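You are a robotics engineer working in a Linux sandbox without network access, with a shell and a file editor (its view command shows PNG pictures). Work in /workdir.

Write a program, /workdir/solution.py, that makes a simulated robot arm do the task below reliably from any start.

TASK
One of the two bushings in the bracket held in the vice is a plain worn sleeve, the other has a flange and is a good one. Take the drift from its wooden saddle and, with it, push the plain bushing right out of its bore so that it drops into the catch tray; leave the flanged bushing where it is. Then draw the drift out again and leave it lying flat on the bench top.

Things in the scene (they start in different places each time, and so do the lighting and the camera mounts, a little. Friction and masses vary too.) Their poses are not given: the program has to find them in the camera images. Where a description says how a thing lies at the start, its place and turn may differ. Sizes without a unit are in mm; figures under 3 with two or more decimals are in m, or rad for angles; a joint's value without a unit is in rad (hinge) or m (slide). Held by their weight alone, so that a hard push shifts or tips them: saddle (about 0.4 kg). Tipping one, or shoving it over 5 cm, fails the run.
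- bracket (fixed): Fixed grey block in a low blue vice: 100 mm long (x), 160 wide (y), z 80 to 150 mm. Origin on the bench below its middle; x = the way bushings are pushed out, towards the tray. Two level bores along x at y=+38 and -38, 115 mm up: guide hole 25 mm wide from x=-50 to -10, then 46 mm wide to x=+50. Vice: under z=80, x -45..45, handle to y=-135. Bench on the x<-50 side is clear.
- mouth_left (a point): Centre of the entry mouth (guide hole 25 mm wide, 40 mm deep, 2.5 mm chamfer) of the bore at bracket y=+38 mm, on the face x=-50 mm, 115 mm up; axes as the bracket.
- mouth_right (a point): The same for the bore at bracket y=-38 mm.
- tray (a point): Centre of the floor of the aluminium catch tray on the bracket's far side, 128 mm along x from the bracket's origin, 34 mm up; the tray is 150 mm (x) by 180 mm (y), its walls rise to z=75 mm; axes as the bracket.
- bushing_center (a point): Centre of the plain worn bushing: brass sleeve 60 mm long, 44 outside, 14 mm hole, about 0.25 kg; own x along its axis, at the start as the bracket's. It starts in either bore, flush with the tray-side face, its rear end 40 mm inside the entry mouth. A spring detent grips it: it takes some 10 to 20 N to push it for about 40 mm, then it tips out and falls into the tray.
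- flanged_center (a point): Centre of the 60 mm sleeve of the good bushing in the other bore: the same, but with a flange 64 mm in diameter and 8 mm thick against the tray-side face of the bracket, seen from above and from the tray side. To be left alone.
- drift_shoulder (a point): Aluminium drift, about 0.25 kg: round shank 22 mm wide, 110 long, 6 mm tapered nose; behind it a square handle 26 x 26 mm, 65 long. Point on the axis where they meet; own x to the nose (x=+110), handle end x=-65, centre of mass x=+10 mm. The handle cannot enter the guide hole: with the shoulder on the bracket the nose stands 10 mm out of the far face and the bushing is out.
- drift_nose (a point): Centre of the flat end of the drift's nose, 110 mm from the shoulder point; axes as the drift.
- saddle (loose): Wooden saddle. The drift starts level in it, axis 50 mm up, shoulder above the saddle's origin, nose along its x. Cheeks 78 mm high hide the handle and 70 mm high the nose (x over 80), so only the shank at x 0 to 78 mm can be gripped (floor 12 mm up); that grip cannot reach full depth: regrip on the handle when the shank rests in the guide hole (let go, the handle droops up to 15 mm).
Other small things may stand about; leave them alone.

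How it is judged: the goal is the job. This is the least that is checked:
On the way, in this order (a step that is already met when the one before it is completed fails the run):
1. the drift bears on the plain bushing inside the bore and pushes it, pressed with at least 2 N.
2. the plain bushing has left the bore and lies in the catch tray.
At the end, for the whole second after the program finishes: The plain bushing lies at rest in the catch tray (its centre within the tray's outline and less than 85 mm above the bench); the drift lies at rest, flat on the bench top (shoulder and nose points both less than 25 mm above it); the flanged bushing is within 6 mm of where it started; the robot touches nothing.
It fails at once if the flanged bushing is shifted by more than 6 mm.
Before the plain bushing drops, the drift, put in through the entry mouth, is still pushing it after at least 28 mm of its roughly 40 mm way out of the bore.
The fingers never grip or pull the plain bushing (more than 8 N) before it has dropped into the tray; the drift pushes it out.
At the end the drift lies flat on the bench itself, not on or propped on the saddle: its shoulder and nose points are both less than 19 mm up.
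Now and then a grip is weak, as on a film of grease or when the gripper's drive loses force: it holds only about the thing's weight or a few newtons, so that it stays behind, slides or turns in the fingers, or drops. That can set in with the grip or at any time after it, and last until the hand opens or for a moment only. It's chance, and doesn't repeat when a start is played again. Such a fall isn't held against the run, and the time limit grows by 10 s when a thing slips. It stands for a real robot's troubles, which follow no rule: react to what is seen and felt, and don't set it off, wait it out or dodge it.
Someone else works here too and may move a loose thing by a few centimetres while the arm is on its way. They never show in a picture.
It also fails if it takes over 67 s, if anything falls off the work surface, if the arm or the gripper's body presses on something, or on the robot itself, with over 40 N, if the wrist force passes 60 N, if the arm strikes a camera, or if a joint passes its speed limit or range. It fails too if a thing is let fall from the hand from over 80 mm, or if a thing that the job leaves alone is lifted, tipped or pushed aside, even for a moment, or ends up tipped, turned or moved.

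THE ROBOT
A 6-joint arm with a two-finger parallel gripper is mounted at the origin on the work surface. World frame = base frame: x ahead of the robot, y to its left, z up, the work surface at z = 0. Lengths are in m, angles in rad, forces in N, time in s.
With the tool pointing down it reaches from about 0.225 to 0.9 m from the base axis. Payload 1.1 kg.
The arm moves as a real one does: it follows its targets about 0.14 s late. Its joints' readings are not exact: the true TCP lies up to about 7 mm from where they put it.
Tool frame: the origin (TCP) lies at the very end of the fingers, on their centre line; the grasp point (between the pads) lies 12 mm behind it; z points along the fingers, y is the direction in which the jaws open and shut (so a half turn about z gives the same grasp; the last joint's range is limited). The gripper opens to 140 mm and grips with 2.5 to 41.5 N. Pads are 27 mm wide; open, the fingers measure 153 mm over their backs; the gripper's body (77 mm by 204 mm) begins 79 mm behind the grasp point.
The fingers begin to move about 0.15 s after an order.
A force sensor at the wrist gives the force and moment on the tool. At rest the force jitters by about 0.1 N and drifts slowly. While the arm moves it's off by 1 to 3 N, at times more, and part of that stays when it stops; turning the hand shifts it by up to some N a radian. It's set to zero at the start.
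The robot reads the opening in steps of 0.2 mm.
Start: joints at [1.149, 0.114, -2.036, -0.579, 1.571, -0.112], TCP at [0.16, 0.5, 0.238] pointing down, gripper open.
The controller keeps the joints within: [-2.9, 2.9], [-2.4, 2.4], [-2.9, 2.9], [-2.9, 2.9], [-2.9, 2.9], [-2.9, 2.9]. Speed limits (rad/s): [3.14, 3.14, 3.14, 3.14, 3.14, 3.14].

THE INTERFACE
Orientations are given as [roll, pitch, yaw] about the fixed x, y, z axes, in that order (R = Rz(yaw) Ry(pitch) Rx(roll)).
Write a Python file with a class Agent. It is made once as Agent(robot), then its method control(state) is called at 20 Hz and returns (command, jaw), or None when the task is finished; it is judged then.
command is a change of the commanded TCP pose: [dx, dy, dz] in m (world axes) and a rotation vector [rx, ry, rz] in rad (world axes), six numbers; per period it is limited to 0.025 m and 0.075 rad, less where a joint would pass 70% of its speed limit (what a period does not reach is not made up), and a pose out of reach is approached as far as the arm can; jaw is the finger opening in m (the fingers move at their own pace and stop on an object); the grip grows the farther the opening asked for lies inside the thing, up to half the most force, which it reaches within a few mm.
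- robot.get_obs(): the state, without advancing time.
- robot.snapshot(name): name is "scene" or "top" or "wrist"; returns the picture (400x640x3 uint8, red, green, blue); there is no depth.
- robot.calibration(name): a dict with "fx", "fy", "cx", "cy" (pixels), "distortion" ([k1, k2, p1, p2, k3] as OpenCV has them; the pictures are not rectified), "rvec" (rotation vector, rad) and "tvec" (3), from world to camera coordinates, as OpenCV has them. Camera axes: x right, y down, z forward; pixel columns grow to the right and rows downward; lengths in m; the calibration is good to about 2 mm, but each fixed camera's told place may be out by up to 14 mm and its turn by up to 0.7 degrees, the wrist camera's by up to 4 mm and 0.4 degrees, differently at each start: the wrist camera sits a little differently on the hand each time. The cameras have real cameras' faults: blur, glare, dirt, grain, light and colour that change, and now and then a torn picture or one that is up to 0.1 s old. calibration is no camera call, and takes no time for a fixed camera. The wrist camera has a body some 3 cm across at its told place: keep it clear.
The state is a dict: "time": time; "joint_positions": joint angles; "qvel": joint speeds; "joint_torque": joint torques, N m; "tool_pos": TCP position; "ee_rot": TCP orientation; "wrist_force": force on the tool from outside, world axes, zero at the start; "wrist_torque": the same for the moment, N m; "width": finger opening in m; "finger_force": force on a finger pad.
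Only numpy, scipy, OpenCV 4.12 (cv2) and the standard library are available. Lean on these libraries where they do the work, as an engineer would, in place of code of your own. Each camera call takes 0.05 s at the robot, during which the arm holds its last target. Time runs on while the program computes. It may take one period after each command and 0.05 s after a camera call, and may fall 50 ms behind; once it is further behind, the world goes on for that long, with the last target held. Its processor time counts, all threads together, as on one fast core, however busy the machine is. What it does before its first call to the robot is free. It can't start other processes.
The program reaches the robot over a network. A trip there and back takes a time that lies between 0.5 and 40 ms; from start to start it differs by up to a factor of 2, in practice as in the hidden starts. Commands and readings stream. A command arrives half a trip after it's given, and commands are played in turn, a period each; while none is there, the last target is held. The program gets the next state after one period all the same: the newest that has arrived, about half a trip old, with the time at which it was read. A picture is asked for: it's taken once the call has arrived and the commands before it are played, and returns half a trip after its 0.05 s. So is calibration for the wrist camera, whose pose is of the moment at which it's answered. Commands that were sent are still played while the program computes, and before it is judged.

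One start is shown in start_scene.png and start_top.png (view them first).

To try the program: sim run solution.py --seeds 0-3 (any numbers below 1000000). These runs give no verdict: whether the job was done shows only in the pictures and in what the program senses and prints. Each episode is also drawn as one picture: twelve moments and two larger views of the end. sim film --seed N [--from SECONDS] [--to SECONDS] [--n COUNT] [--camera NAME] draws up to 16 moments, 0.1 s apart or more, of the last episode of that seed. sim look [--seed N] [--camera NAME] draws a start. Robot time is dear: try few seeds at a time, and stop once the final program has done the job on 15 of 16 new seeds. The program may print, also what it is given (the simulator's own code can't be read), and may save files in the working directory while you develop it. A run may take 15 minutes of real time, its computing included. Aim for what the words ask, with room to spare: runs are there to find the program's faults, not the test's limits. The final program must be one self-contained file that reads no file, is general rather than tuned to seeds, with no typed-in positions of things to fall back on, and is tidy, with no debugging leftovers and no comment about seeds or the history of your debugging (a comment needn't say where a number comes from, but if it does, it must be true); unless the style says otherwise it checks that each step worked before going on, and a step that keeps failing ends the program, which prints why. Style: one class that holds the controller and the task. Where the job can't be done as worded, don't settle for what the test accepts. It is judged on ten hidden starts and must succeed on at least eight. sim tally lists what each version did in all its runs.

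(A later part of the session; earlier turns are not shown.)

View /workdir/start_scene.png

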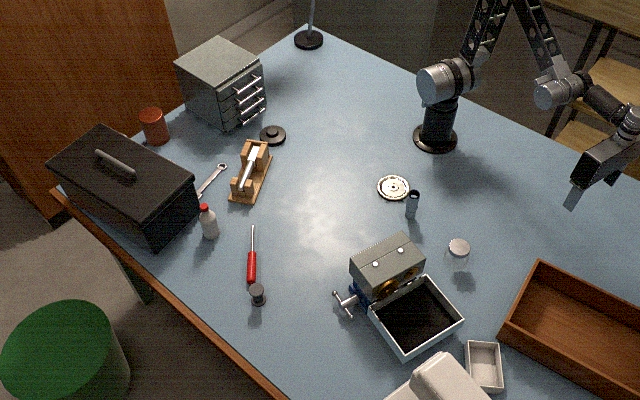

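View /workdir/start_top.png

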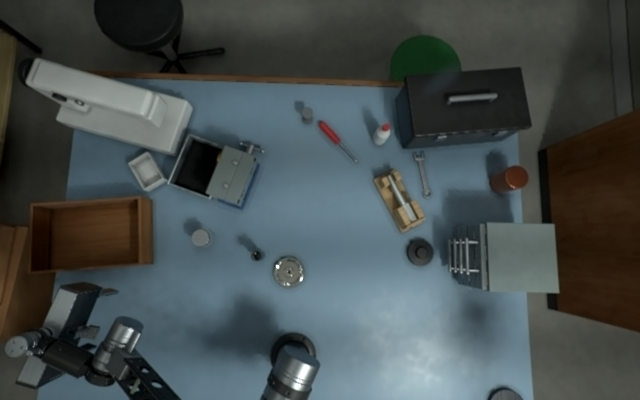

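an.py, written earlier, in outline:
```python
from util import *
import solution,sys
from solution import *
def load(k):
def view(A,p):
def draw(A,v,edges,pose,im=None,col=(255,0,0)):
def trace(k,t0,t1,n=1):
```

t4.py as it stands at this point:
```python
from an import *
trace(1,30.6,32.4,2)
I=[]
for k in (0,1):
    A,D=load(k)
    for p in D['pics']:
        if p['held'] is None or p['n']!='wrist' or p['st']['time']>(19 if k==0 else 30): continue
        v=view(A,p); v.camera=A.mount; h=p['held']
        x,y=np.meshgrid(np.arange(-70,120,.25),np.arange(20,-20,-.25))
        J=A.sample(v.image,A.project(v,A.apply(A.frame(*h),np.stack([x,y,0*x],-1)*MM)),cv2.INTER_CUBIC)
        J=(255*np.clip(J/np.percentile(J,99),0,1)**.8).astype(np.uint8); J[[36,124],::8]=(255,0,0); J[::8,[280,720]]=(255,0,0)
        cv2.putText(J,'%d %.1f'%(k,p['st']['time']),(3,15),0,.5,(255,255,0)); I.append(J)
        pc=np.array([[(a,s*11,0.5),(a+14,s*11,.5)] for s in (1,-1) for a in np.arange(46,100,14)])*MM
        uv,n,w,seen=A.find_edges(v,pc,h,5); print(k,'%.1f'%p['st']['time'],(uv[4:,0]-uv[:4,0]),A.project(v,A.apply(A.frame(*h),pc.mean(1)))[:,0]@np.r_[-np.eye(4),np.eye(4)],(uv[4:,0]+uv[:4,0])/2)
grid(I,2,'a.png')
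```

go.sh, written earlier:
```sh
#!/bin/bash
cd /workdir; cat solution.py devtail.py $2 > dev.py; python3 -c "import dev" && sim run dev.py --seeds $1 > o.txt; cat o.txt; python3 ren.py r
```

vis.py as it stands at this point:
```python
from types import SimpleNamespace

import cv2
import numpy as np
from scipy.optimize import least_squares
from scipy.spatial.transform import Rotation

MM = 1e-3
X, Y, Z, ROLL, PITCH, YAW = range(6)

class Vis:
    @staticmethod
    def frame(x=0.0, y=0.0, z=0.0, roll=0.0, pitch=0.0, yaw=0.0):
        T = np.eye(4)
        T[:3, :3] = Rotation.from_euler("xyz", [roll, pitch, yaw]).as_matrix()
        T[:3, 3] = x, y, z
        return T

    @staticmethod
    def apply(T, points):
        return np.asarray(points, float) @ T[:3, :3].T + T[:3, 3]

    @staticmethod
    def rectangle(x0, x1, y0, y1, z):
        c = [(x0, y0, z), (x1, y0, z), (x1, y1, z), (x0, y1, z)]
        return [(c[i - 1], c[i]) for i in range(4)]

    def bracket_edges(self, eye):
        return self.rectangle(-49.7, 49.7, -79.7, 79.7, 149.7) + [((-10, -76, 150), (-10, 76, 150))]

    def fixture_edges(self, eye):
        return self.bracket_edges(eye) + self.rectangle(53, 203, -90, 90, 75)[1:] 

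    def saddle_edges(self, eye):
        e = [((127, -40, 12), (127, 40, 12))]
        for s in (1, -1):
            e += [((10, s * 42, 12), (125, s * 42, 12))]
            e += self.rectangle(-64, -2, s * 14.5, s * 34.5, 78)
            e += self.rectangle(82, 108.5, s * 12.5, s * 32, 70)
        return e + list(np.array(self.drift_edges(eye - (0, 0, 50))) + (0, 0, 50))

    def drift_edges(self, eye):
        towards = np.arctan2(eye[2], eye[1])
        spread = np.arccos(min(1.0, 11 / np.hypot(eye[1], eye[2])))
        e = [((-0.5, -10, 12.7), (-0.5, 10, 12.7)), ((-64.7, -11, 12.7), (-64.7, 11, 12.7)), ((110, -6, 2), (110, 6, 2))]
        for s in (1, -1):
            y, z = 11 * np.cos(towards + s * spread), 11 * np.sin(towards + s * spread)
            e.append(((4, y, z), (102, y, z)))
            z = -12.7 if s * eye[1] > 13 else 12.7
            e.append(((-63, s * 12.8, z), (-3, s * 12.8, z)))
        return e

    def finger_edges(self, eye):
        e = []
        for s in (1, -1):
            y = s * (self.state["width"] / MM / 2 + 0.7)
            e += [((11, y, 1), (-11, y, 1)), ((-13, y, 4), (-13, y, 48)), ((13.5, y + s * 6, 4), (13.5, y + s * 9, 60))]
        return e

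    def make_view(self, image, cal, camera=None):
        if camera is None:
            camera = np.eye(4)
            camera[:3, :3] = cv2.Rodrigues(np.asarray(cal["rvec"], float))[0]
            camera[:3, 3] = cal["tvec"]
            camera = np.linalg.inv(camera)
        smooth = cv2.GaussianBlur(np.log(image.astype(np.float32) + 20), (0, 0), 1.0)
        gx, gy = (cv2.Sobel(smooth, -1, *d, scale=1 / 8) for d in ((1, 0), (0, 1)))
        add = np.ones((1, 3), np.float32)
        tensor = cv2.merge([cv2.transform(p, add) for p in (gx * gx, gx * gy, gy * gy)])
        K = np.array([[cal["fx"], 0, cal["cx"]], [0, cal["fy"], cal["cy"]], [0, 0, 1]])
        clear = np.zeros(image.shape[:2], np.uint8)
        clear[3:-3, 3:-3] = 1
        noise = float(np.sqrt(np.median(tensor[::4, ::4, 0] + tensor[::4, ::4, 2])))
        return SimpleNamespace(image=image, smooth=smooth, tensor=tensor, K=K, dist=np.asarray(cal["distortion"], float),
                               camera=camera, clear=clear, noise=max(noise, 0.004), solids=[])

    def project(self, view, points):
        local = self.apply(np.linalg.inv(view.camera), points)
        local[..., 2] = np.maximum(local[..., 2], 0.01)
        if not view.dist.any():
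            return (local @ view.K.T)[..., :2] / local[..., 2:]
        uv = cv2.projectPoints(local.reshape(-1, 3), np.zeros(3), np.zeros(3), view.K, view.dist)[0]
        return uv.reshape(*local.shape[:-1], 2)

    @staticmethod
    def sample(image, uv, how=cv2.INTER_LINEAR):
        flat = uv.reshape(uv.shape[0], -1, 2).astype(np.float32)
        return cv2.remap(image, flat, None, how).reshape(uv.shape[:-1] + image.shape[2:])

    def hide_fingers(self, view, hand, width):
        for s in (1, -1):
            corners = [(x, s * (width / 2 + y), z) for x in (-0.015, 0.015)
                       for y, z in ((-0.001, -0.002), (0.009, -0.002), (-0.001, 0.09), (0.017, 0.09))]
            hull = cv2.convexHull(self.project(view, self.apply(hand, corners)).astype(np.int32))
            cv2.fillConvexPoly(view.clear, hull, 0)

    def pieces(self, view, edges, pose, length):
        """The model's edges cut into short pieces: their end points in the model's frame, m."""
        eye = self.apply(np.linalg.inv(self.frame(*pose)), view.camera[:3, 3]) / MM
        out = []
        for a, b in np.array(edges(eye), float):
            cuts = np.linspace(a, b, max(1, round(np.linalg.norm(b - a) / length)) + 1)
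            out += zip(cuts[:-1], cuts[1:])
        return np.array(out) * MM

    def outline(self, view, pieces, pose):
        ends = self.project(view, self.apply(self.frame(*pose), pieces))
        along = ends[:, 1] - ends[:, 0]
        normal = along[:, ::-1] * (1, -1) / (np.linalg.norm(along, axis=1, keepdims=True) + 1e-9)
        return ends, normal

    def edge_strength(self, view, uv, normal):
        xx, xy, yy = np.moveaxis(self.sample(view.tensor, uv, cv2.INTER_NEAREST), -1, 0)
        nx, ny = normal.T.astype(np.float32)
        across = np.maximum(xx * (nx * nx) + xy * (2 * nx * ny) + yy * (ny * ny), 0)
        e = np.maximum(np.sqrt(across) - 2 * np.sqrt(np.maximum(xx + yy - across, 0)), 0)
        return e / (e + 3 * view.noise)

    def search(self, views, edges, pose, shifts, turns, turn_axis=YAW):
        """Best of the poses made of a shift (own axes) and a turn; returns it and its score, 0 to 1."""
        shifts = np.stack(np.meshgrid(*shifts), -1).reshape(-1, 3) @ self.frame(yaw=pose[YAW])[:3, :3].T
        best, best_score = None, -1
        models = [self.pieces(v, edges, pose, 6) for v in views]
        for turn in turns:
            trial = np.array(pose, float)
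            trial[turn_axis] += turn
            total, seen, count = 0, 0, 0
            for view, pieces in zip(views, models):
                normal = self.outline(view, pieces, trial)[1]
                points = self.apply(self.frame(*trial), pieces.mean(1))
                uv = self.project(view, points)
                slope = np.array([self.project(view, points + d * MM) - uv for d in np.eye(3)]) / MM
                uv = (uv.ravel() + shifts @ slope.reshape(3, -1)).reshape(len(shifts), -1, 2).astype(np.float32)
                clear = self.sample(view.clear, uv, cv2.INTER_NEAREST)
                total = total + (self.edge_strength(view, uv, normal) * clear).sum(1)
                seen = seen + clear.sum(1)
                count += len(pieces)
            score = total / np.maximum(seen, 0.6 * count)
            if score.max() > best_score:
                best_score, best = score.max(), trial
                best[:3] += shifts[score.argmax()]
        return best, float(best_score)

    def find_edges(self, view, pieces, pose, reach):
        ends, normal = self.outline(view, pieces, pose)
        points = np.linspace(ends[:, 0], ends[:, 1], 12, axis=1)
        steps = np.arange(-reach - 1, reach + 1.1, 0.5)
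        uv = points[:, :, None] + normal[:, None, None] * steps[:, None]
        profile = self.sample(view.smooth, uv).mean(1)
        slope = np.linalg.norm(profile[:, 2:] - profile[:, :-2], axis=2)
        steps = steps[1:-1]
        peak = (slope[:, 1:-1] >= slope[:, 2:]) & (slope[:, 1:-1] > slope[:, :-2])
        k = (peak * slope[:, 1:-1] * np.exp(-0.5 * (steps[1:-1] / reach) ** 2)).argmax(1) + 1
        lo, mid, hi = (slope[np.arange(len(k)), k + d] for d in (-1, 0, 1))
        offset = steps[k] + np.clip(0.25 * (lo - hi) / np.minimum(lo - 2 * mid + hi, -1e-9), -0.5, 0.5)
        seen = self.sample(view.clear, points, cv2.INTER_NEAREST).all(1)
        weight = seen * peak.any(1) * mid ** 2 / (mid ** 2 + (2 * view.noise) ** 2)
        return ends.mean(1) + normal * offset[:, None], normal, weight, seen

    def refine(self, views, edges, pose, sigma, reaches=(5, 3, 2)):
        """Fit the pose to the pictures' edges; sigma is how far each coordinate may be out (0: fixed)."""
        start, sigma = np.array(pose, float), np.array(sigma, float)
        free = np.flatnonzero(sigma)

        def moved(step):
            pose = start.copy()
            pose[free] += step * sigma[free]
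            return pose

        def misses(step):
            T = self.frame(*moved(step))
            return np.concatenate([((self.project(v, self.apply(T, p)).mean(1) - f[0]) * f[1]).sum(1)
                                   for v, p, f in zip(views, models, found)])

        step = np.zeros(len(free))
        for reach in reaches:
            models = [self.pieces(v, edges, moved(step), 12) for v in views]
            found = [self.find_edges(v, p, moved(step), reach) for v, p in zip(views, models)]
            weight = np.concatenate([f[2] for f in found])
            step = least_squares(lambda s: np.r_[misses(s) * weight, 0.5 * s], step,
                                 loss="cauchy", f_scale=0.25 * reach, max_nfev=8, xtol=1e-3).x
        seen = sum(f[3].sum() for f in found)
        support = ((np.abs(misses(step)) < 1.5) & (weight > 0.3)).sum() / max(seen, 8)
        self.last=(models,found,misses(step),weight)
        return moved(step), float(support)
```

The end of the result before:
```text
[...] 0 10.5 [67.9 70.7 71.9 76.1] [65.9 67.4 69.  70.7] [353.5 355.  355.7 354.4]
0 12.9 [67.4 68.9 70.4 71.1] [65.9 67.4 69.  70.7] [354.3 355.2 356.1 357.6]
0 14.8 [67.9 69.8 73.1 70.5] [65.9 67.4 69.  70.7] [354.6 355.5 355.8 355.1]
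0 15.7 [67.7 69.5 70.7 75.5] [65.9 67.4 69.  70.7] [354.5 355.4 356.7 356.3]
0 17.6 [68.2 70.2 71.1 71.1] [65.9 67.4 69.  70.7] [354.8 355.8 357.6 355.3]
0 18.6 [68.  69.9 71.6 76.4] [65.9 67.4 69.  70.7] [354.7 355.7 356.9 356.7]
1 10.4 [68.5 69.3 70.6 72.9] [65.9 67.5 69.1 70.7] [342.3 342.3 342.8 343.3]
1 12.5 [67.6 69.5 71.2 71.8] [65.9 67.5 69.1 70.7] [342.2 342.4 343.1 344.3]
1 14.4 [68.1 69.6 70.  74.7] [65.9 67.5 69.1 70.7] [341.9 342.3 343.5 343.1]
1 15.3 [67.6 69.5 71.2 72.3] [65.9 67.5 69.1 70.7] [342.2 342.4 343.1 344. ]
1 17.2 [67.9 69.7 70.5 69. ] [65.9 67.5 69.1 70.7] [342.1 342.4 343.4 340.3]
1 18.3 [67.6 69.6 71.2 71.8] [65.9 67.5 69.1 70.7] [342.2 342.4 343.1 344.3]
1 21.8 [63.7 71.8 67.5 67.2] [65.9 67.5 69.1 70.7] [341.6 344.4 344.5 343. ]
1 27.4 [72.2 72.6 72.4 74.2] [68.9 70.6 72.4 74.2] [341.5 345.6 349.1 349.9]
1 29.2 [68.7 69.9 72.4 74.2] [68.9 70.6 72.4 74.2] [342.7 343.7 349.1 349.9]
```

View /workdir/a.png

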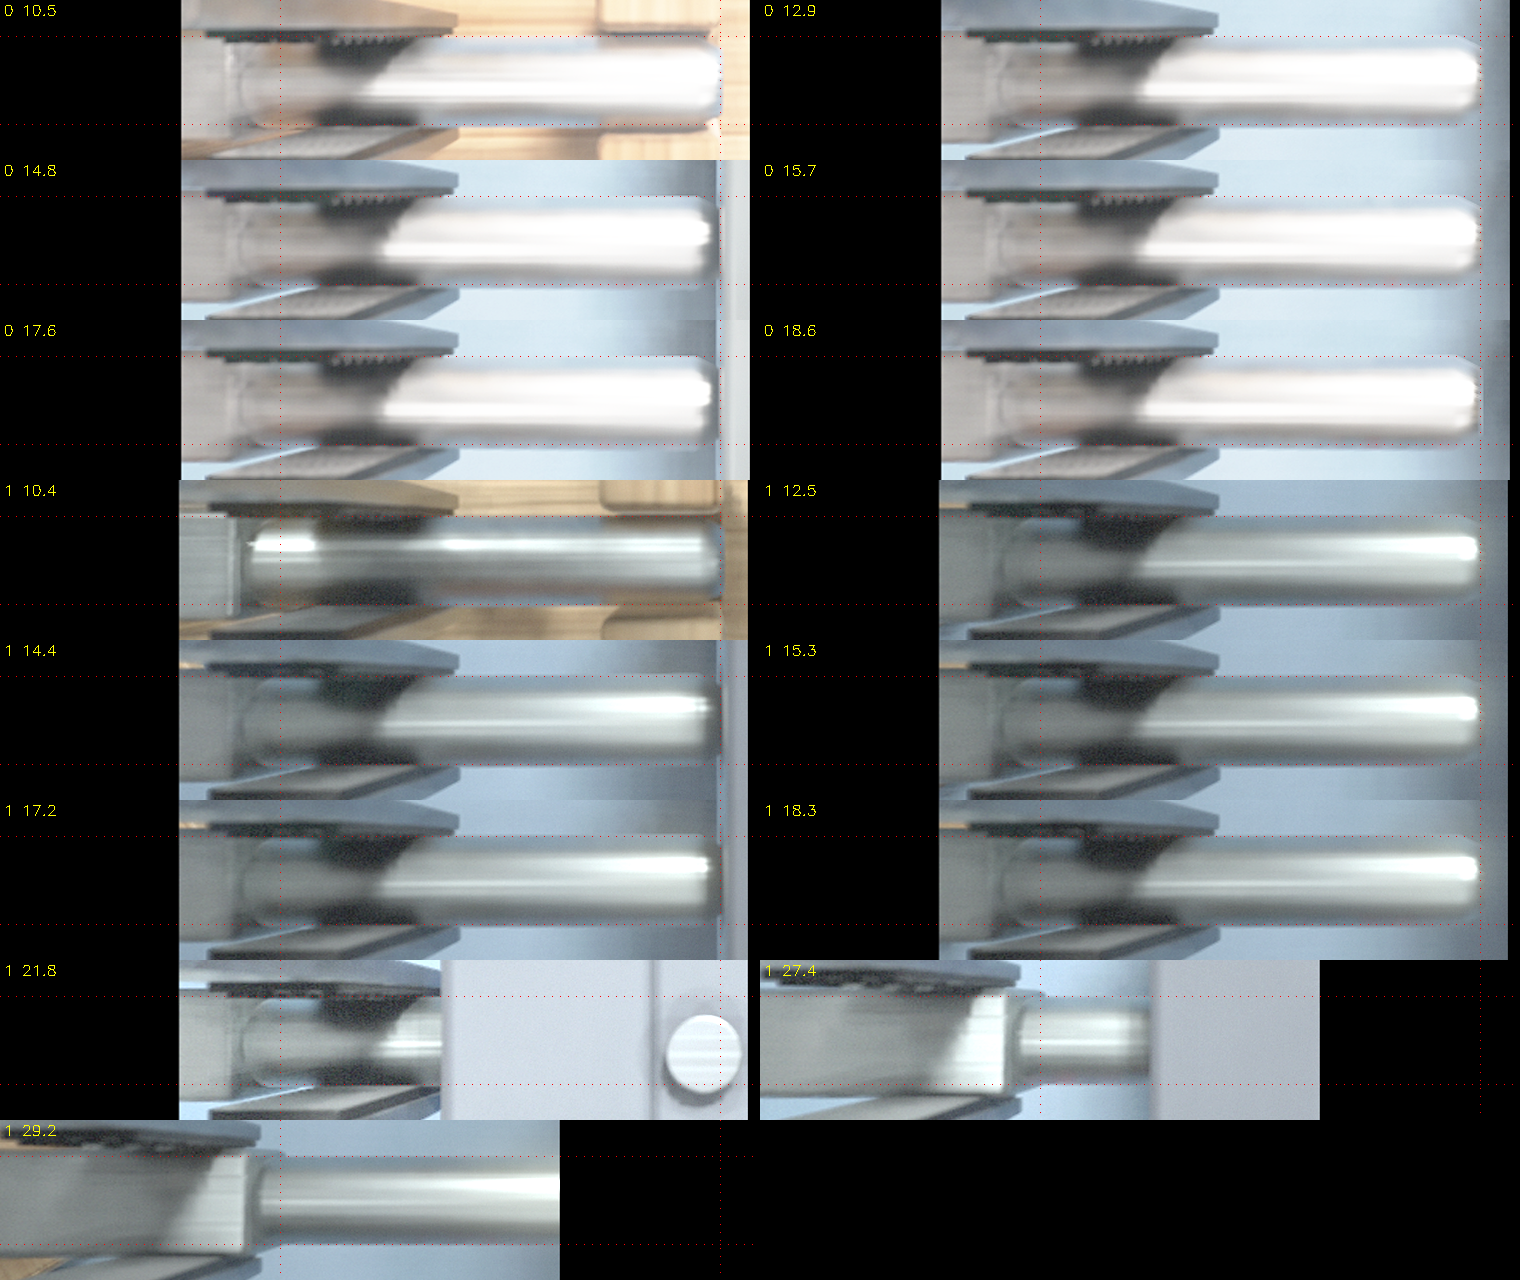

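```bash
cd /workdir; cat > cal.py <<'E'
Dev=Agent
class Agent(Dev):
    def touch(s,T,name):
        s.jaw=0.0
        yield from s.move(s.frame(z=0.012)@T,speed=0.1); yield from s.wait(0.8); s.tare()
        for i in range(80):
            yield s.command(s.frame(z=-0.0003)@s.target)
            if s.force()[2]>2: break
        s.say(f'touch {name}: {(s.hand()[2,3]-T[2,3])*1e3:.1f} F {s.force()}')
        yield from s.move(s.frame(z=0.03)@s.hand(),speed=0.1); s.jaw=WIDE
    def run(s):
        s.target=s.hand(); s.calibrate_wrist_camera(); s.survey()
        yield from s.inspect_bracket()
        yield from s.touch(s.frame(*s.bracket)@s.frame(-0.03,0,0.15),'bracket')
        yield from s.move(s.frame(z=0.06)@s.target)
        d=yield from s.find_drift_in_saddle()
        s.jaw=0; yield from s.wait(0.8)
        yield from s.touch(s.frame(*d)@s.frame(0.03,0,0.011),'shank')
        s.jaw=NARROW; yield from s.wait(0.6)
        yield from s.move(s.frame(*d)@s.frame(0.025,0,-0.018),speed=0.07); yield from s.settle()
        s.photo('wrist')
        yield from s.grip(d,0.022); s.photo('wrist')
        yield from s.move(s.frame(z=0.015)@s.target,speed=0.06); yield from s.settle(); s.photo('wrist')
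        yield from s.move(s.frame(z=0.05)@s.target,speed=0.1); yield from s.settle(); s.photo('wrist')
        yield from s.carry(s.hand_for(-0.03)); yield from s.settle(); s.photo('wrist')
        yield from s.wait(3); s.photo('wrist')
E
./go.sh 9,11,6 cal.py
```

```text
seed 9: ran (27.7 s, 0.33 s of it while the program computed)
  peaks (forces smoothed over 0.04 s; joint_speed as a share of its limit): {'wrist_N': 3.68, 'joint_speed': 0.27}
  printed:
      4.7 s  bracket: edge support 0.82, flange left 0.01, right 0.21
      8.5 s  touch bracket: -1.3 F [-1.9666 -0.2359  2.6043]
     11.1 s  saddle: score 0.76 edge support 0.87
     12.3 s  saddle: edge support 0.78
     16.4 s  touch shank: 1.8 F [-0.5849  0.7154  2.8083]
     19.3 s  gripped: 21.6 mm, 21 N
    d/v_1799214448238_15086.pkl [0.665  0.0602 0.0057 0.     0.     1.3189] [ 0.4884 -0.3578  0.0019  0.      0.      0.2386]
seed 11: ran (27.75 s, 0.34 s of it while the program computed)
  peaks (forces smoothed over 0.04 s; joint_speed as a share of its limit): {'wrist_N': 7.77, 'joint_speed': 0.26}
  printed:
      4.1 s  bracket: edge support 0.84, flange left 0.02, right 0.32
      7.8 s  touch bracket: -0.9 F [-2.5982 -0.9089  3.8977]
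     10.6 s  saddle: score 0.76 edge support 0.89
     11.8 s  saddle: edge support 0.66
     15.9 s  touch shank: 1.2 F [-0.429   0.1763  2.0928]
     18.8 s  gripped: 21.4 mm, 21 N
    d/v_1799214446868_15089.pkl [0.581  0.1821 0.0048 0.     0.     0.9072] [ 0.5733 -0.3063  0.0028  0.      0.      0.5668]
seed 6: ran (26.92 s, 0.33 s of it while the program computed)
  peaks (forces smoothed over 0.04 s; joint_speed as a share of its limit): {'wrist_N': 9.1, 'joint_speed': 0.29}
  printed:
      4.0 s  bracket: edge support 0.91, flange left 0.03, right 0.21
      7.9 s  touch bracket: -2.0 F [-1.005   0.1009  2.3327]
     10.5 s  saddle: score 0.65 edge support 0.86
     11.6 s  saddle: edge support 0.83
     15.7 s  touch shank: 1.4 F [-1.1264  1.194   2.9797]
     18.6 s  gripped: 21.4 mm, 21 N
    d/v_1799214448214_15088.pkl [0.5001 0.1681 0.0053 0.     0.     1.0954] [ 0.4834 -0.2309  0.0019  0.      0.      0.1233]
seed 6 drawn, picture: /workdir/pics/film_32_6.png
seed 9 drawn, picture: /workdir/pics/film_32_9.png
seed 11 drawn, picture: /workdir/pics/film_32_11.png
3 run
```

```bash
cd /workdir; cat > t4.py <<'E'
from an import *
I=[]
for j in range(6):
  for k in (9,11,6):
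    A,D=load(k); P=D['pics'][-6:]; p=P[j]; h=P[1]['held']
    v=view(A,p); v.camera=A.mount
    x,y=np.meshgrid(np.arange(-25,120,.25),np.arange(20,-20,-.25))
    J=A.sample(v.image,A.project(v,A.apply(A.frame(*h),np.stack([x,y,0*x],-1)*MM)),cv2.INTER_CUBIC)
    J=(255*np.clip(J/np.percentile(J,99),0,1)**1).astype(np.uint8); J[[36,124],::8]=(255,0,0); J[::8,[60,100,540]]=(255,0,0)
    cv2.putText(J,'%d %.1f'%(k,p['st']['time']),(3,15),0,.5,(255,255,0)); I.append(J)
    pc=np.array([[(a,s*11,0.5),(a+14,s*11,.5)] for s in (1,-1) for a in np.arange(46,100,14)])*MM
    uv,n,w,seen=A.find_edges(v,pc,h,4); print(k,'%.1f'%p['st']['time'],(uv[4:,0]-uv[:4,0])-A.project(v,A.apply(A.frame(*h),pc.mean(1)))[:,0]@np.r_[-np.eye(4),np.eye(4)],h*U)
grid(I,3,'a.png')
E
python3 t4.py | sort -n -s -k1,1
```

View /workdir/a.png

```text
6 18.1 [-4.2 -3.4  2.3 -3.4] [-25.5   0.   17.    0.    0.2   0. ]
6 18.8 [2.9 2.8 2.4 5.1] [-25.5   0.   17.    0.    0.2   0. ]
6 19.6 [3.  2.5 3.3 0.5] [-25.5   0.   17.    0.    0.2   0. ]
6 20.6 [3.4 3.2 3.3 3.6] [-25.5   0.   17.    0.    0.2   0. ]
6 22.4 [2.7 2.9 2.8 3.6] [-25.5   0.   17.    0.    0.2   0. ]
6 25.6 [2.9 3.  2.8 3.7] [-25.5   0.   17.    0.    0.2   0. ]
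9 18.7 [-3.8 -1.3  6.   4.7] [-25.5   0.   17.    0.    0.1   0. ]
9 19.5 [2.4 2.1 4.5 3.9] [-25.5   0.   17.    0.    0.1   0. ]
9 20.3 [2.5 2.1 3.1 1.2] [-25.5   0.   17.    0.    0.1   0. ]
9 21.3 [2.7 3.4 3.5 2.8] [-25.5   0.   17.    0.    0.1   0. ]
9 23.2 [ 2.4  2.9  3.2 -1.6] [-25.5   0.   17.    0.    0.1   0. ]
9 26.4 [ 2.3  2.9  3.2 -2.1] [-25.5   0.   17.    0.    0.1   0. ]
11 18.3 [1.9 1.7 2.8 2.3] [-25.7   0.   17.    0.    0.1   0. ]
11 19.0 [ 1.9  1.8  0.9 -1.6] [-25.7   0.   17.    0.    0.1   0. ]
11 19.8 [2.  1.8 1.7 0. ] [-25.7   0.   17.    0.    0.1   0. ]
11 20.9 [2.2 1.9 1.7 2.1] [-25.7   0.   17.    0.    0.1   0. ]
11 23.2 [1.6 1.8 1.8 1.6] [-25.7   0.   17.    0.    0.1   0. ]
11 26.4 [1.7 1.9 1.8 1.5] [-25.7   0.   17.    0.    0.1   0. ]
```

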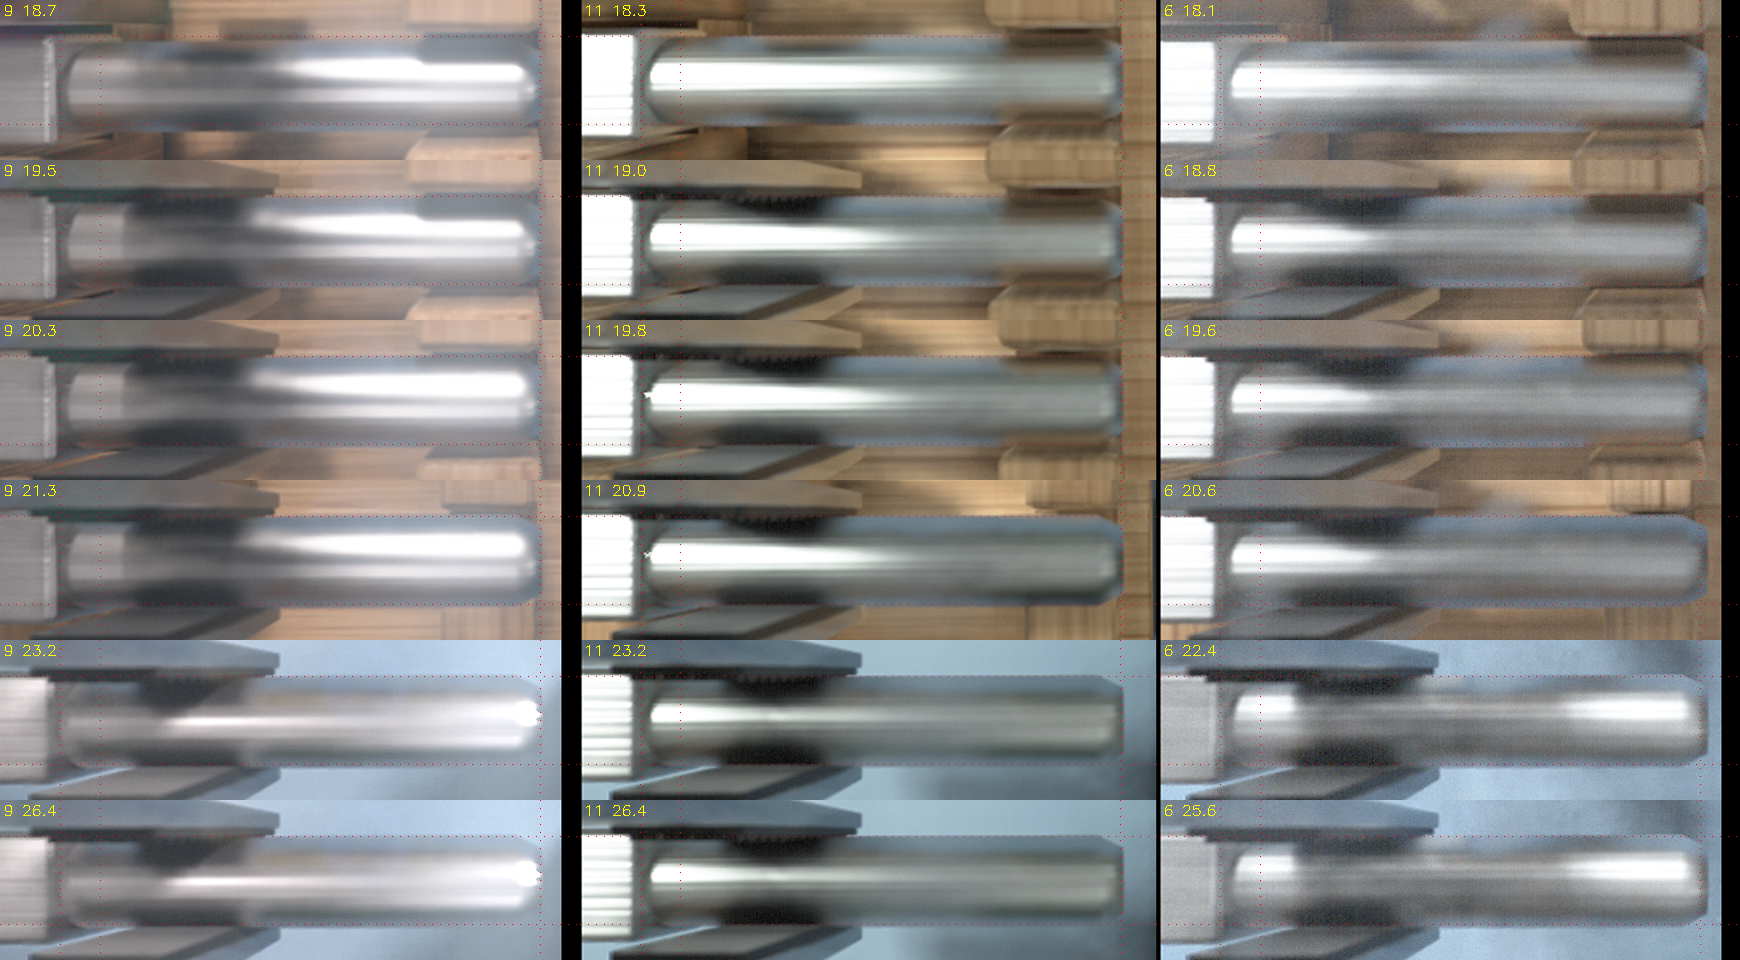

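```bash
cd /workdir; cat > ed1.py <<'E'
s=open('solution.py').read()
def between(a,b,new):
    global s
    i=s.index(a); j=s.index(b,i); s=s[:i]+new+s[j:]
def rep(a,b):
    global s
    assert s.count(a)==1,(a,s.count(a)); s=s.replace(a,b)
rep('REGRIP_DEPTH, HOME_DEPTH = 0.056, 0.103 ','REGRIP_DEPTH, HOME_DEPTH = 0.052, 0.103 ')
rep('STANDOFF = 0.012                                # nose to face, before entering and after leaving\n','STANDOFF = 0.025                                # nose to face, before entering and after leaving\nDRAG = 0.07                                     # how far a dangling drift is drawn along to lay it flat\n')
rep("        self.bushing_out = False\n","        self.last_seen = None       # the drift's pose when it was last let go or lost\n        self.bushing_out = False\n")
rep("        self.bracket = None\n","        self.first_top = self.first_scene = None\n        self.top_error = None       # what the top camera's places are out by, near the bracket\n        self.bracket = None\n")
between('        drift = yield from self.find_drift_in_saddle()','    def inspect_bracket','''        yield from self.inspect_saddle()
        drift = self.seated()
        for _ in range(9):
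            try:
                if self.in_bore(drift):
                    yield from self.take_handle(drift)
                    if not self.bushing_out:
                        yield from self.push_home()
                    yield from self.withdraw()
                    yield from self.lay_down()
                elif not self.bushing_out:
                    yield from self.pick_up(drift)
                    yield from self.enter_bore()
                elif not self.lies_flat(drift):
                    yield from self.pick_up(drift)
                    yield from self.lay_down()
                else:
                    self.say("done: the bushing is in the tray and the drift lies flat on the bench")
                    return
            except Slip as why:
                self.say(f"trouble: {why}")
                yield from self.free_the_hand()
            drift = yield from self.find_drift()
        raise Abort("the drift keeps slipping")

''')
rep('def find_drift_in_saddle','def inspect_saddle')
rep("                    return pose + (0, 0, SEAT_Z, 0, 0, 0)\n","                    return\n")
between('    def pick_up','    # ------------------------------------------------------------------ the drift and the bore','''    def pick_up(self, drift):
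        """Take the drift by the shank and lift it to the height of the bores."""
        along, below = SHANK_GRIP, 0.009
        if self.in_saddle(drift):
            shift = self.apply(np.linalg.inv(self.frame(*self.saddle)), drift[:3])[X]
            along, below = np.clip(SHANK_GRIP + shift, 0.02, 0.06) - shift, 0.018
        grasp = self.frame(*drift) @ self.frame(along, 0, -below)
        if abs(self.wrap(drift[YAW] - np.arctan2(grasp[Y, 3], grasp[X, 3]))) > 2.7:
            raise Abort("the drift points where the wrist cannot turn")
        self.jaw = NARROW
        above = self.frame(z=0.062) @ grasp
        if np.linalg.norm(above[:2, 3] - self.target[:2, 3]) > 0.03:
            yield from self.move(self.at_height(above, max(above[Z, 3], self.target[Z, 3])))
        yield from self.move(above)
        yield from self.settle(free=True)
        self.last_seen = drift
        if (yield from self.move(grasp, speed=0.06, stop=lambda: self.force()[Z] > 6)):
            raise Slip("the fingers met something on the way down")
        yield from self.settle()
        yield from self.grip(drift, SHANK_WIDTH)
        top = self.at_height(self.frame(*self.pose_of(grasp)[:2], yaw=drift[YAW]), self.mouth[Z, 3] - below)
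        for goal, speed in ((self.frame(z=0.015) @ grasp, 0.06), (self.at_height(top, max(top[Z, 3], grasp[Z, 3] + 0.03)), 0.12)):
            yield from self.carry(goal, speed)
            yield from self.settle()
            if not self.still_held():
                yield from self.move(grasp, speed=0.05, stop=lambda: self.force()[Z] > 10)
                yield from self.release()
                raise Slip("the drift did not come up with the hand")

    def enter_bore(self):
        """Put the nose through the mouth until it is felt on the bushing; leave the drift resting there."""
        yield from self.carry(self.hand_for(-STANDOFF))
        for aside, rise in np.array([(0, 0), (0, -4), (0, 4), (4, 0), (-4, 0), (0, -8)]) * MM:
            yield from self.settle(free=True)
            if not self.still_held():
                raise Slip("the drift has shifted in the fingers")
            yield from self.carry(self.hand_for(-0.006, aside, rise), speed=0.06)
            pushes = []
            for depth, speed, limit in ((0.004, 0.015, 6), (0.034, 0.035, 18), (REGRIP_DEPTH, 0.025, 35)):
                pushes += yield from self.slide_to(depth, speed, limit)
                if self.depth(self.target) < depth - 0.001:
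                    break
            else:
                pushes += yield from self.slide_to(REGRIP_DEPTH + 0.003, 0.015, 35)
                free, pressing = (np.median([f for d, f in pushes if lo < d < hi] or [0]) for lo, hi in ((0.015, 0.034), (0.041, 1)))
                self.say(f"entered: {free:.1f} N in the guide hole, {pressing:.1f} N on the bushing")
                if pressing > free + 1.5:
                    yield from self.slide_to(self.depth() - 0.002, 0.03, 45)
                    yield from self.settle()
                    yield from self.release()
                    return
            self.say(f"the nose was not felt on the bushing (depth {self.depth() / MM:.0f} mm)")
            yield from self.slide_to(-0.012, 0.06, 45)
        raise Slip("the drift will not enter the guide hole")

    def take_handle(self, drift):
        """Grip the handle of the drift resting in the guide hole and raise it level."""
        yield from self.move(self.frame(*drift) @ self.frame(HANDLE_GRIP - 0.002, 0, -0.011), speed=0.1)
        yield from self.settle(free=True)
        yield from self.grip(drift, HANDLE_WIDTH)
        yield from self.move(self.hand_for(self.depth()), speed=0.03)
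        yield from self.settle()
        self.tare()

    def push_home(self):
        depth = self.depth()
        pushes = yield from self.slide_to(max(depth, HOME_DEPTH), 0.035, 38)
        yield from self.wait(0.4)
        self.say(f"pushed from {depth / MM:.0f} to {self.depth() / MM:.0f} mm with up to {max(f for _, f in pushes):.0f} N")
        self.bushing_out = self.bushing_in_tray() or depth > HOME_DEPTH - 0.006
        if not self.bushing_out or self.state["width"] < HANDLE_WIDTH - 0.002:
            yield from self.release()
            raise Slip("the push fell short" if not self.bushing_out else "the fingers slid off the handle")

    def withdraw(self):
        yield from self.slide_to(-STANDOFF, 0.07, 25)
        yield from self.settle()
        if self.depth() > 0.03:
            yield from self.release()
            raise Slip("the drift binds in the guide hole")
        if not self.still_held():
            yield from self.slide_to(-STANDOFF - 0.03, 0.07, 25)
            raise Slip("the drift has shifted in the fingers")

    def lay_down(self, dangling=False):
        """Carry the drift to a free patch of bench, lower it and let go.

        A dangling drift meets the bench with its heavy end first, so the hand moves away from that end as it sinks.
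        """
        spot = self.free_spot(DRAG if dangling else 0) @ self.frame(-self.held[X])
        floor = self.bench_z(spot[:3, 3]) + max(0.001, LYING_Z - self.held[Z])
        away = np.sign(-self.held[X]) * spot[:3, 0] * DRAG * dangling
        if self.held[X] < 0:
            spot[:3, 3] -= away
        if not dangling:
            spot = spot @ self.frame(pitch=-self.held[PITCH])
        yield from self.carry(self.at_height(spot, self.target[Z, 3]))
        yield from self.settle(free=True)
        if dangling:
            dragged = 0.0
            while self.target[Z, 3] > floor + 0.012 and dragged < 1.5 and not self.dropped():
                sink = 0.0025 * np.clip((6 - self.force()[Z]) / 3, -0.5, 1)
                drag = 0.03 if dragged < 1 or sink < 0.001 else 0
                dragged += drag
                yield self.command(self.frame(*(away * drag - (0, 0, sink))) @ self.target)
        else:
            yield from self.carry(self.at_height(self.target, floor + 0.012), speed=0.12)
        yield from self.move(self.at_height(self.target, floor), speed=0.018, stop=lambda: self.force()[Z] > 4)
        yield from self.wait(0.2)
        if self.hand()[Z, 3] > floor + 0.04:
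            raise Abort("something is in the way of laying the drift down")
        yield from self.release()

    def free_the_hand(self):
        """After trouble: put down whatever is still in the fingers, and open them."""
        if self.held is not None and not self.dropped():
            try:
                yield from self.lay_down(dangling=True)
            except Slip as why:
                self.say(f"trouble: {why}")
        if self.held is not None:
            yield from self.release()

    def find_drift(self):
        """Look for the drift where it was last, then around there."""
        if self.in_bore(self.last_seen):
            self.jaw = 0.07
            view = yield from self.look_from(self.mouth @ self.frame(-0.085, 0, -0.019, pitch=-4 * DEG), speed=0.12)
            drift, score = self.fit_in_bore([view])
            self.say(f"the drift is {self.nose_depth(self.frame(*drift)) / MM:.0f} mm into the bore (score {score:.2f})")
            if score > 0.35:
                return drift
        self.jaw = NARROW
        yield from self.move(self.frame(z=0.06) @ self.target, speed=0.15)
        self.jaw = WIDE
        over = self.frame(*self.last_seen[:2], yaw=self.pose_of(self.target)[YAW])
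        yield from self.move(self.at_height(self.target, 0.19))
        for x, y in ((0, 0), (0, 0), (-0.1, 0.1), (-0.1, -0.1), (0.1, 0)):
            views = []
            for aside, z in ((0.035, 0.19), (-0.035, 0.23)):
                views.append((yield from self.look_from(over @ self.frame(x + 0.04, y + aside, z))))
            drift, score = self.fit_anywhere(views)
            self.say(f"the drift is at {np.round(drift[:3] / MM)} mm, {np.round(drift[4:] / DEG)} (score {score:.2f})")
            if score > 0.4:
                return drift
        raise Abort("the drift cannot be found")

    def fit_in_bore(self, views):
        for view in views:
            self.hide_bracket(view)
        drift, score = self.search(views, self.drift_edges, self.resting(0.07), self.steps(41, 0.5), self.steps(3, 0.5), self.steps(3, 1.5))
        return self.resting(self.nose_depth(self.frame(*drift))), score

    def fit_anywhere(self, views):
        """The best fit of the drift in the bore, in the saddle, flat on the bench or propped on something."""
        in_bore = self.fit_in_bore(views)
        found = []
        saddle, _ = self.search(views, self.saddle_edges, self.saddle, self.steps(10, 1), self.steps(10, 1), [0], YAW, self.steps(3, 1.5, DEG))
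        saddle, support = self.refine(views, self.saddle_edges, saddle, (0.01, 0.01, 0, 0, 0, 0.05))
        if support > 0.5:
            self.saddle = saddle
            found.append(self.search(views, self.drift_edges, self.seated(), self.steps(25, 1) + 0.018, self.steps(1, 1), [0]))
        rods = self.find_rods(views[0])
        for rod in rods:
            found.append(self.search(views, self.drift_edges, rod, self.steps(30, 1.5), self.steps(3, 1), self.steps(3, 3), YAW, self.steps(2, 1, DEG)))
        if max(score for _, score in found + [in_bore]) < 0.6:
            eye = views[0].camera[:3, 3]
            for rod in rods[:6]:
                for z in (0.035, 0.06, 0.085):
                    raised = np.r_[eye + (rod[:3] - eye) * (eye[Z] - z) / (eye[Z] - rod[Z]), rod[3:]]
                    found.append(self.search(views, self.drift_edges, raised, self.steps(27, 3), self.steps(3, 1.5), self.steps(12, 4), PITCH, self.steps(28, 7, DEG)))
        drift, score = max(found, key=lambda fit: fit[1])
        if in_bore[1] > score:
            return in_bore
        if self.in_saddle(drift):
            return self.seated(self.apply(np.linalg.inv(self.frame(*self.saddle)), drift[:3])[X]), score
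        drift, _ = self.refine(views, self.drift_edges, drift, (0.005, 0.005, 0.005, 0, 0.05, 0.03), (3, 2))
        if self.lies_flat(drift):
            drift[[Z, PITCH]] = self.bench_z(drift) + LYING_Z - 0.0005, 1 * DEG
            drift, _ = self.refine(views, self.drift_edges, drift, (0.005, 0.005, 0, 0, 0, 0.03), (2,))
        return drift, score

    def find_rods(self, view):
        """Poses on the bench, both ways round, where the picture shows two long edges a drift's width apart."""
        cell, half = 0.0015, 150
        centre = view.camera[:3, 3] + view.camera[:3, 2] * view.camera[Z, 3]
        centre[Z] = self.bench_z(centre) + LYING_Z
        u, v = np.meshgrid(*[np.arange(-half, half) * cell] * 2)
        uv = self.project(view, centre + np.stack([u, v, np.zeros_like(u)], -1))
        plan = np.dstack([self.sample(view.smooth, uv), self.sample(view.clear, uv, cv2.INTER_NEAREST)])
        found = []
        for degrees in np.arange(0, 180, 3.0):
            turned = cv2.warpAffine(plan, cv2.getRotationMatrix2D((half, half), degrees, 1), plan.shape[:2])
            slope = cv2.Sobel(cv2.blur(turned, (15, 1)), -1, 0, 1, scale=1 / 8)
            edge = cv2.sqrt(cv2.transform(slope * slope, np.float32([[1, 1, 1, 0]])))
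            edge *= cv2.erode(turned[..., 3], np.ones((5, 17))) > 0.99
            edge = cv2.dilate(edge / (edge + 6 * view.noise), np.ones((3, 1)))
            score = cv2.blur(np.minimum(np.roll(edge, 8, 0), np.roll(edge, -8, 0)), (115, 1), borderType=cv2.BORDER_CONSTANT)
            for _ in range(3):
                _, best, _, (column, row) = cv2.minMaxLoc(score)
                score[max(0, row - 6):row + 7] = 0
                middle = self.frame(*centre, yaw=degrees * DEG) @ self.frame((column - half) * cell, (row - half) * cell)
                found.append((best, self.pose_of(middle)))
        rods = []
        for _, pose in sorted(found, key=lambda rod: -rod[0]):
            offsets = (self.apply(np.linalg.inv(self.frame(*rod)), pose[:3]) for rod in rods)
            if all(abs(d[Y]) > 0.012 or abs(d[X]) > 0.06 for d in offsets):
                rods.append(pose)
            if len(rods) == 6:
                break
        to_shoulder = (HANDLE_LENGTH - SHANK_LENGTH) / 2
        return [self.pose_of(self.frame(*rod) @ self.frame(yaw=turn) @ self.frame(to_shoulder)) for rod in rods for turn in (0, np.pi)]

''')
between('    def hand_for','    def resting','''    def hand_for(self, depth, aside=0.0, rise=0.0):
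        """The hand frame that holds the drift on the bore's axis with its nose at this depth."""
        return self.mouth @ self.frame(depth - SHANK_LENGTH, aside, rise) @ np.linalg.inv(self.frame(*self.held))

    def seated(self, shift=0.0):
        return self.pose_of(self.frame(*self.saddle) @ self.frame(shift, 0, SEAT_Z))

    def in_saddle(self, drift):
        ends = self.apply(np.linalg.inv(self.frame(*self.seated())) @ self.frame(*drift), [(0, 0, 0), (SHANK_LENGTH, 0, 0)])
        return np.abs(ends[:, 1:]).max() < 0.006 and -0.01 < ends[0, X] < 0.045 and ends[1, X] > 0.09

''')
between('    def lies_flat','    def bench_z','''    def lies_flat(self, drift):
        axis = self.apply(self.frame(*drift), np.linspace((-HANDLE_LENGTH, 0, 0), (SHANK_LENGTH, 0, 0), 20))
        return axis[:, Z].max() < self.bench_z(drift) + LYING_Z + 0.008 and not self.over_saddle(axis, 0.004).any()

    def over_saddle(self, points, margin):
        local = self.apply(np.linalg.inv(self.frame(*self.saddle)), points)
        return (np.abs(local[..., X] - 0.025) < 0.102 + margin) & (np.abs(local[..., Y]) < 0.043 + margin)

''')
between('    def check_hold','    # ------------------------------------------------------------------ motion','''    def still_held(self):
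        """Whether the wrist camera shows the drift in the fingers as it was gripped."""
        view = self.photo("wrist")
        if self.dropped():
            raise Slip("the drift fell from the fingers")
        view.camera = self.mount

        def about_grip(eye):
            offset = np.array([self.held[X] / MM, 0, 0])
            return np.array(self.drift_edges(eye - offset)) + offset

        grip = self.held * (0, 1, 1, 1, 1, 1)
        _, near = self.search([view], about_grip, grip, self.steps(3, 0.5), self.steps(1, 0.5), self.steps(3, 1), PITCH, self.steps(2, 1, DEG))
        pose, far = self.search([view], about_grip, grip, self.steps(30, 1), self.steps(0.6, 0.6), self.steps(12, 2) - 0.008, PITCH, self.steps(42, 3, DEG))
        self.say(f"hold {near:.2f} {far:.2f} {np.round((pose - grip) * [1e3, 1e3, 1e3, 57, 57, 57], 1)}")
        return near > 0.25 and near > far - 0.12

''')
between('    def settle','    def move','''    def settle(self, free=False):
        """Wait until the arm stands still; out of contact, take its place and its force as the new zero."""
        yield from self.wait(0.2)
        for _ in range(12):
            if np.abs(self.state["qvel"]).max() < 0.012:
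                break
            yield self.command(self.target)
        if free:
            self.target = self.hand()
            self.tare()

''')
between('    def carry','    def grip','''    def carry(self, goal, speed=0.2):
        if (yield from self.move(goal, speed, stop=lambda: self.dropped() or np.linalg.norm(self.force()) > 15)):
            raise Slip("the drift fell from the fingers" if self.dropped() else "the drift met something")

    def slide_to(self, depth, speed, limit):
        """Move the drift along the bore, yielding to side forces, or until it resists with the limit force.

        Returns the depths passed, each with the force that resisted there.
        """
        axes = self.mouth[:3, :3]
        way = depth - self.depth(self.target)
        count = int(abs(way) / (speed * PERIOD)) + 1
        pushes = []
        for _ in range(count):
            if self.dropped():
                raise Slip("the drift left the fingers")
            force = self.force() @ axes
            pushes.append((self.depth(), -np.sign(way) * force[X]))
            if pushes[-1][1] > limit or np.linalg.norm(force) > 45:
                yield self.command(self.frame(*axes[:, X] * (self.depth() - self.depth(self.target))) @ self.target)
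                break
            give = 0.0008 * PERIOD * np.sign(force[1:]) * np.clip(np.abs(force[1:]) - 1.2, 0, 8)
            yield self.command(self.frame(*axes @ np.r_[way / count, give]) @ self.target)
        return pushes

''')
rep("        self.last_seen = self.hand() @ self.frame(*self.held)\n","        self.last_seen = self.pose_of(self.hand() @ self.frame(*self.held))\n")
rep("""        yield from self.settle()
        return self.photo("wrist")""","""        yield from self.settle(free=True)
        return self.photo("wrist")""")
between('    def free_spot','        strength =','''    def free_spot(self, room_behind):
        """A frame for the drift's shoulder before the bracket, where the top camera saw bare bench."""
''')
rep("np.arange(-0.1, 0.146, 0.005)","np.arange(-0.1 - room_behind, 0.146, 0.005)")
rep("""        hand_room = np.stack([y + HANDLE_GRIP, x - 0.023, np.zeros_like(x)], -1)
""","""        hand_room = np.stack([y, np.clip(x - 0.023, -0.123, 1), np.zeros_like(x)], -1)
""")
between("                local = self.apply(np.linalg.inv(self.frame(*self.saddle)) @ spot, patch)","                if np.linalg.norm(spot[:2, 3]) > 0.3","                cost += self.over_saddle(self.apply(spot, patch), 0.005).mean()\n")
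rep("self.rectangle(-49.7, 49.7, -79.7, 79.7, 149.7)","self.rectangle(-49.7, 49.7, -79.7, 79.7, 151.1)")
between("        edges = [((126, -38, 10)","    def finger_edges",'''        edges = [((126, -38, 8.5), (126, 38, 8.5))]
        for s in (1, -1):
            edges.append(((14, s * 43, 8.5), (122, s * 43, 8.5)))
            edges += self.rectangle(-64.2, -2.7, s * 15.7, s * 35, 76.5)
            edges += self.rectangle(80.8, 107.7, s * 13, s * 32, 68.5)
        return edges

    def drift_edges(self, eye):
        """The outlines of shank and handle as seen from this point; shoulder and ends count double."""
        edges = 2 * [((-1.8, -10, 12.5), (-1.8, 10, 12.5)), ((-64.6, -10, 12.2), (-64.6, 10, 12.2)),
                     ((110, -6, 2), (110, 6, 2))]
        towards = np.arctan2(eye[Z], eye[Y])
        spread = np.arccos(min(1.0, 11 / np.hypot(eye[Y], eye[Z])))
        for s in (1, -1):
            y, z = np.cos(towards + s * spread), np.sin(towards + s * spread)
            edges.append(((4, 11.2 * y, 11.2 * z), (103, 11.2 * y, 11.2 * z)))
            edges.append(((104.5, 11 * y, 11 * z), (109.5, 8.3 * y, 8.3 * z)))
            z = -11 if s * eye[Y] > 13 else 11
            edges.append(((-62, s * 13, z), (-3, s * 13, z)))
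        return edges

''')
rep(" @ self.frame(yaw=pose[YAW])[:3, :3].T\n","\n")
rep("shifts = np.stack(np.meshgrid(dx, dy, dz), -1)","grid = np.stack(np.meshgrid(dx, dy, dz), -1)")
rep("            trial[turn_axis] += turn\n","            trial[turn_axis] += turn\n            shifts = grid @ self.frame(*trial)[:3, :3].T\n")
rep("    @staticmethod\n    def wrap",'''    @staticmethod
    def at_height(frame, z):
        frame = frame.copy()
        frame[Z, 3] = z
        return frame

    @staticmethod
    def wrap''')
open('solution.py','w').write(s)
E
python3 ed1.py; cat > t5.py <<'E'
from an import *
for k in (9,11,6,0,1):
    A,D=load(k); V=[view(A,p) for p in D['pics'] if p['n']=='wrist']
    b=A.refine(V[:2],A.bracket_edges,A.bracket,(.01,.01,.01,0,0,.05)); s=A.refine(V[2:4],A.saddle_edges,A.saddle,(.01,.01,.01,0,0,.05))
    print(k,(b[0]-A.bracket)*U,b[1],(s[0]-A.saddle)*U,s[1])
    for p in D['pics']:
        if p['n']=='wrist' and p['held'] is not None:
            v=view(A,p); A.photo=lambda n:v; A.held=p['held']; import time; t=time.process_time(); A.still_held()
print(time.process_time()-t)
E
python3 t5.py
```

```text
9 [-0.  -0.  -1.4  0.   0.  -0. ] 0.8 [ 0.  -0.4  1.2  0.   0.   0.3] 0.7076923076923077
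 19.5 s  hold 0.48 0.49 [ 15.2   0.  -29.6   0.   29.8   0. ]
 20.3 s  hold 0.50 0.52 [ 14.2   0.  -33.1   0.   32.8   0. ]
 21.3 s  hold 0.60 0.55 [-1.  0. -0.  0. -3.  0.]
 23.2 s  hold 0.54 0.57 [  3.9  -0.6 -20.2   0.   17.9   0. ]
 26.4 s  hold 0.54 0.57 [  3.9  -0.6 -20.2   0.   17.9   0. ]
11 [ 0.   0.  -1.4  0.   0.  -0. ] 0.825 [ 0.   0.   1.9  0.   0.  -0.1] 0.8359375
 19.0 s  hold 0.53 0.53 [-12.6   0.  -33.8   0.  -35.8   0. ]
 19.8 s  hold 0.57 0.55 [ -6.8   0.  -28.2   0.  -32.8   0. ]
 20.9 s  hold 0.66 0.64 [1.1 0.  1.9 0.  3.  0. ]
 23.2 s  hold 0.66 0.66 [ 13.4  -0.6 -32.6   0.   32.8   0. ]
 26.4 s  hold 0.66 0.67 [  2.2   0.  -20.1   0.  -14.9   0. ]
6 [ 0.   0.  -1.4  0.   0.   0. ] 0.9125 [ 0.1 -0.   1.8  0.   0.   0. ] 0.9
 18.8 s  hold 0.54 0.52 [ 1.8  0.6  4.1  0.  -3.   0. ]
 19.6 s  hold 0.49 0.46 [ 1.8  0.6  4.1  0.  -3.   0. ]
 20.6 s  hold 0.55 0.53 [2.2 0.  3.9 0.  3.  0. ]
 22.4 s  hold 0.50 0.47 [2. 0. 2. 0. 0. 0.]
 25.6 s  hold 0.48 0.45 [2. 0. 2. 0. 0. 0.]
0 [ 0.   0.  -1.3  0.   0.   0. ] 0.9 [-0.2  0.   1.2  0.   0.   0. ] 0.7131147540983607
 10.5 s  hold 0.57 0.58 [ 17.1  -0.6 -22.4   0.   35.8   0. ]
 12.9 s  hold 0.45 0.47 [  2.7  -0.6 -18.1   0.  -17.9   0. ]
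 14.8 s  hold 0.45 0.51 [ 19.1  -0.6 -13.    0.   38.8   0. ]
 15.7 s  hold 0.46 0.48 [  2.3  -0.6 -20.3   0.  -17.9   0. ]
 17.6 s  hold 0.45 0.51 [ 12.5  -0.6 -32.1   0.   32.8   0. ]
 18.6 s  hold 0.48 0.52 [  4.6  -0.6 -17.4   0.  -17.9   0. ]
 20.6 s  hold 0.48 0.54 [ 12.5  -0.6 -32.1   0.   32.8   0. ]
 21.7 s  hold 0.47 0.47 [  4.6  -0.6 -17.4   0.  -17.9   0. ]
 23.6 s  hold 0.46 0.50 [ 12.5  -0.6 -32.1   0.   32.8   0. ]
1 [ 0.   0.  -1.4  0.   0.  -0. ] 0.8625 [-0.   0.1  1.7  0.   0.  -0. ] 0.8
 10.4 s  hold 0.56 0.59 [ 10.5   0.6 -27.8   0.   26.9   0. ]
 12.5 s  hold 0.52 0.55 [ 10.7   0.6 -29.3   0.   29.8   0. ]
 14.4 s  hold 0.49 0.52 [  5.7   0.  -14.9   0.  -20.9   0. ]
 15.3 s  hold 0.52 0.55 [  3.6   0.  -17.7   0.  -17.9   0. ]
 17.2 s  hold 0.48 0.54 [  4.6   0.  -17.4   0.  -17.9   0. ]
 18.3 s  hold 0.49 0.55 [ 12.8   0.6 -29.8   0.   32.8   0. ]
 21.8 s  hold 0.16 0.28 [  4.7  -0.6  -6.5   0.  -35.8   0. ]
 27.4 s  hold 0.50 0.51 [-6.4 -0.6 -7.7  0.   3.   0. ]
 29.2 s  hold 0.71 0.76 [-5.  -0.6 -6.   0.   0.   0. ]
0.12720115600000081
```

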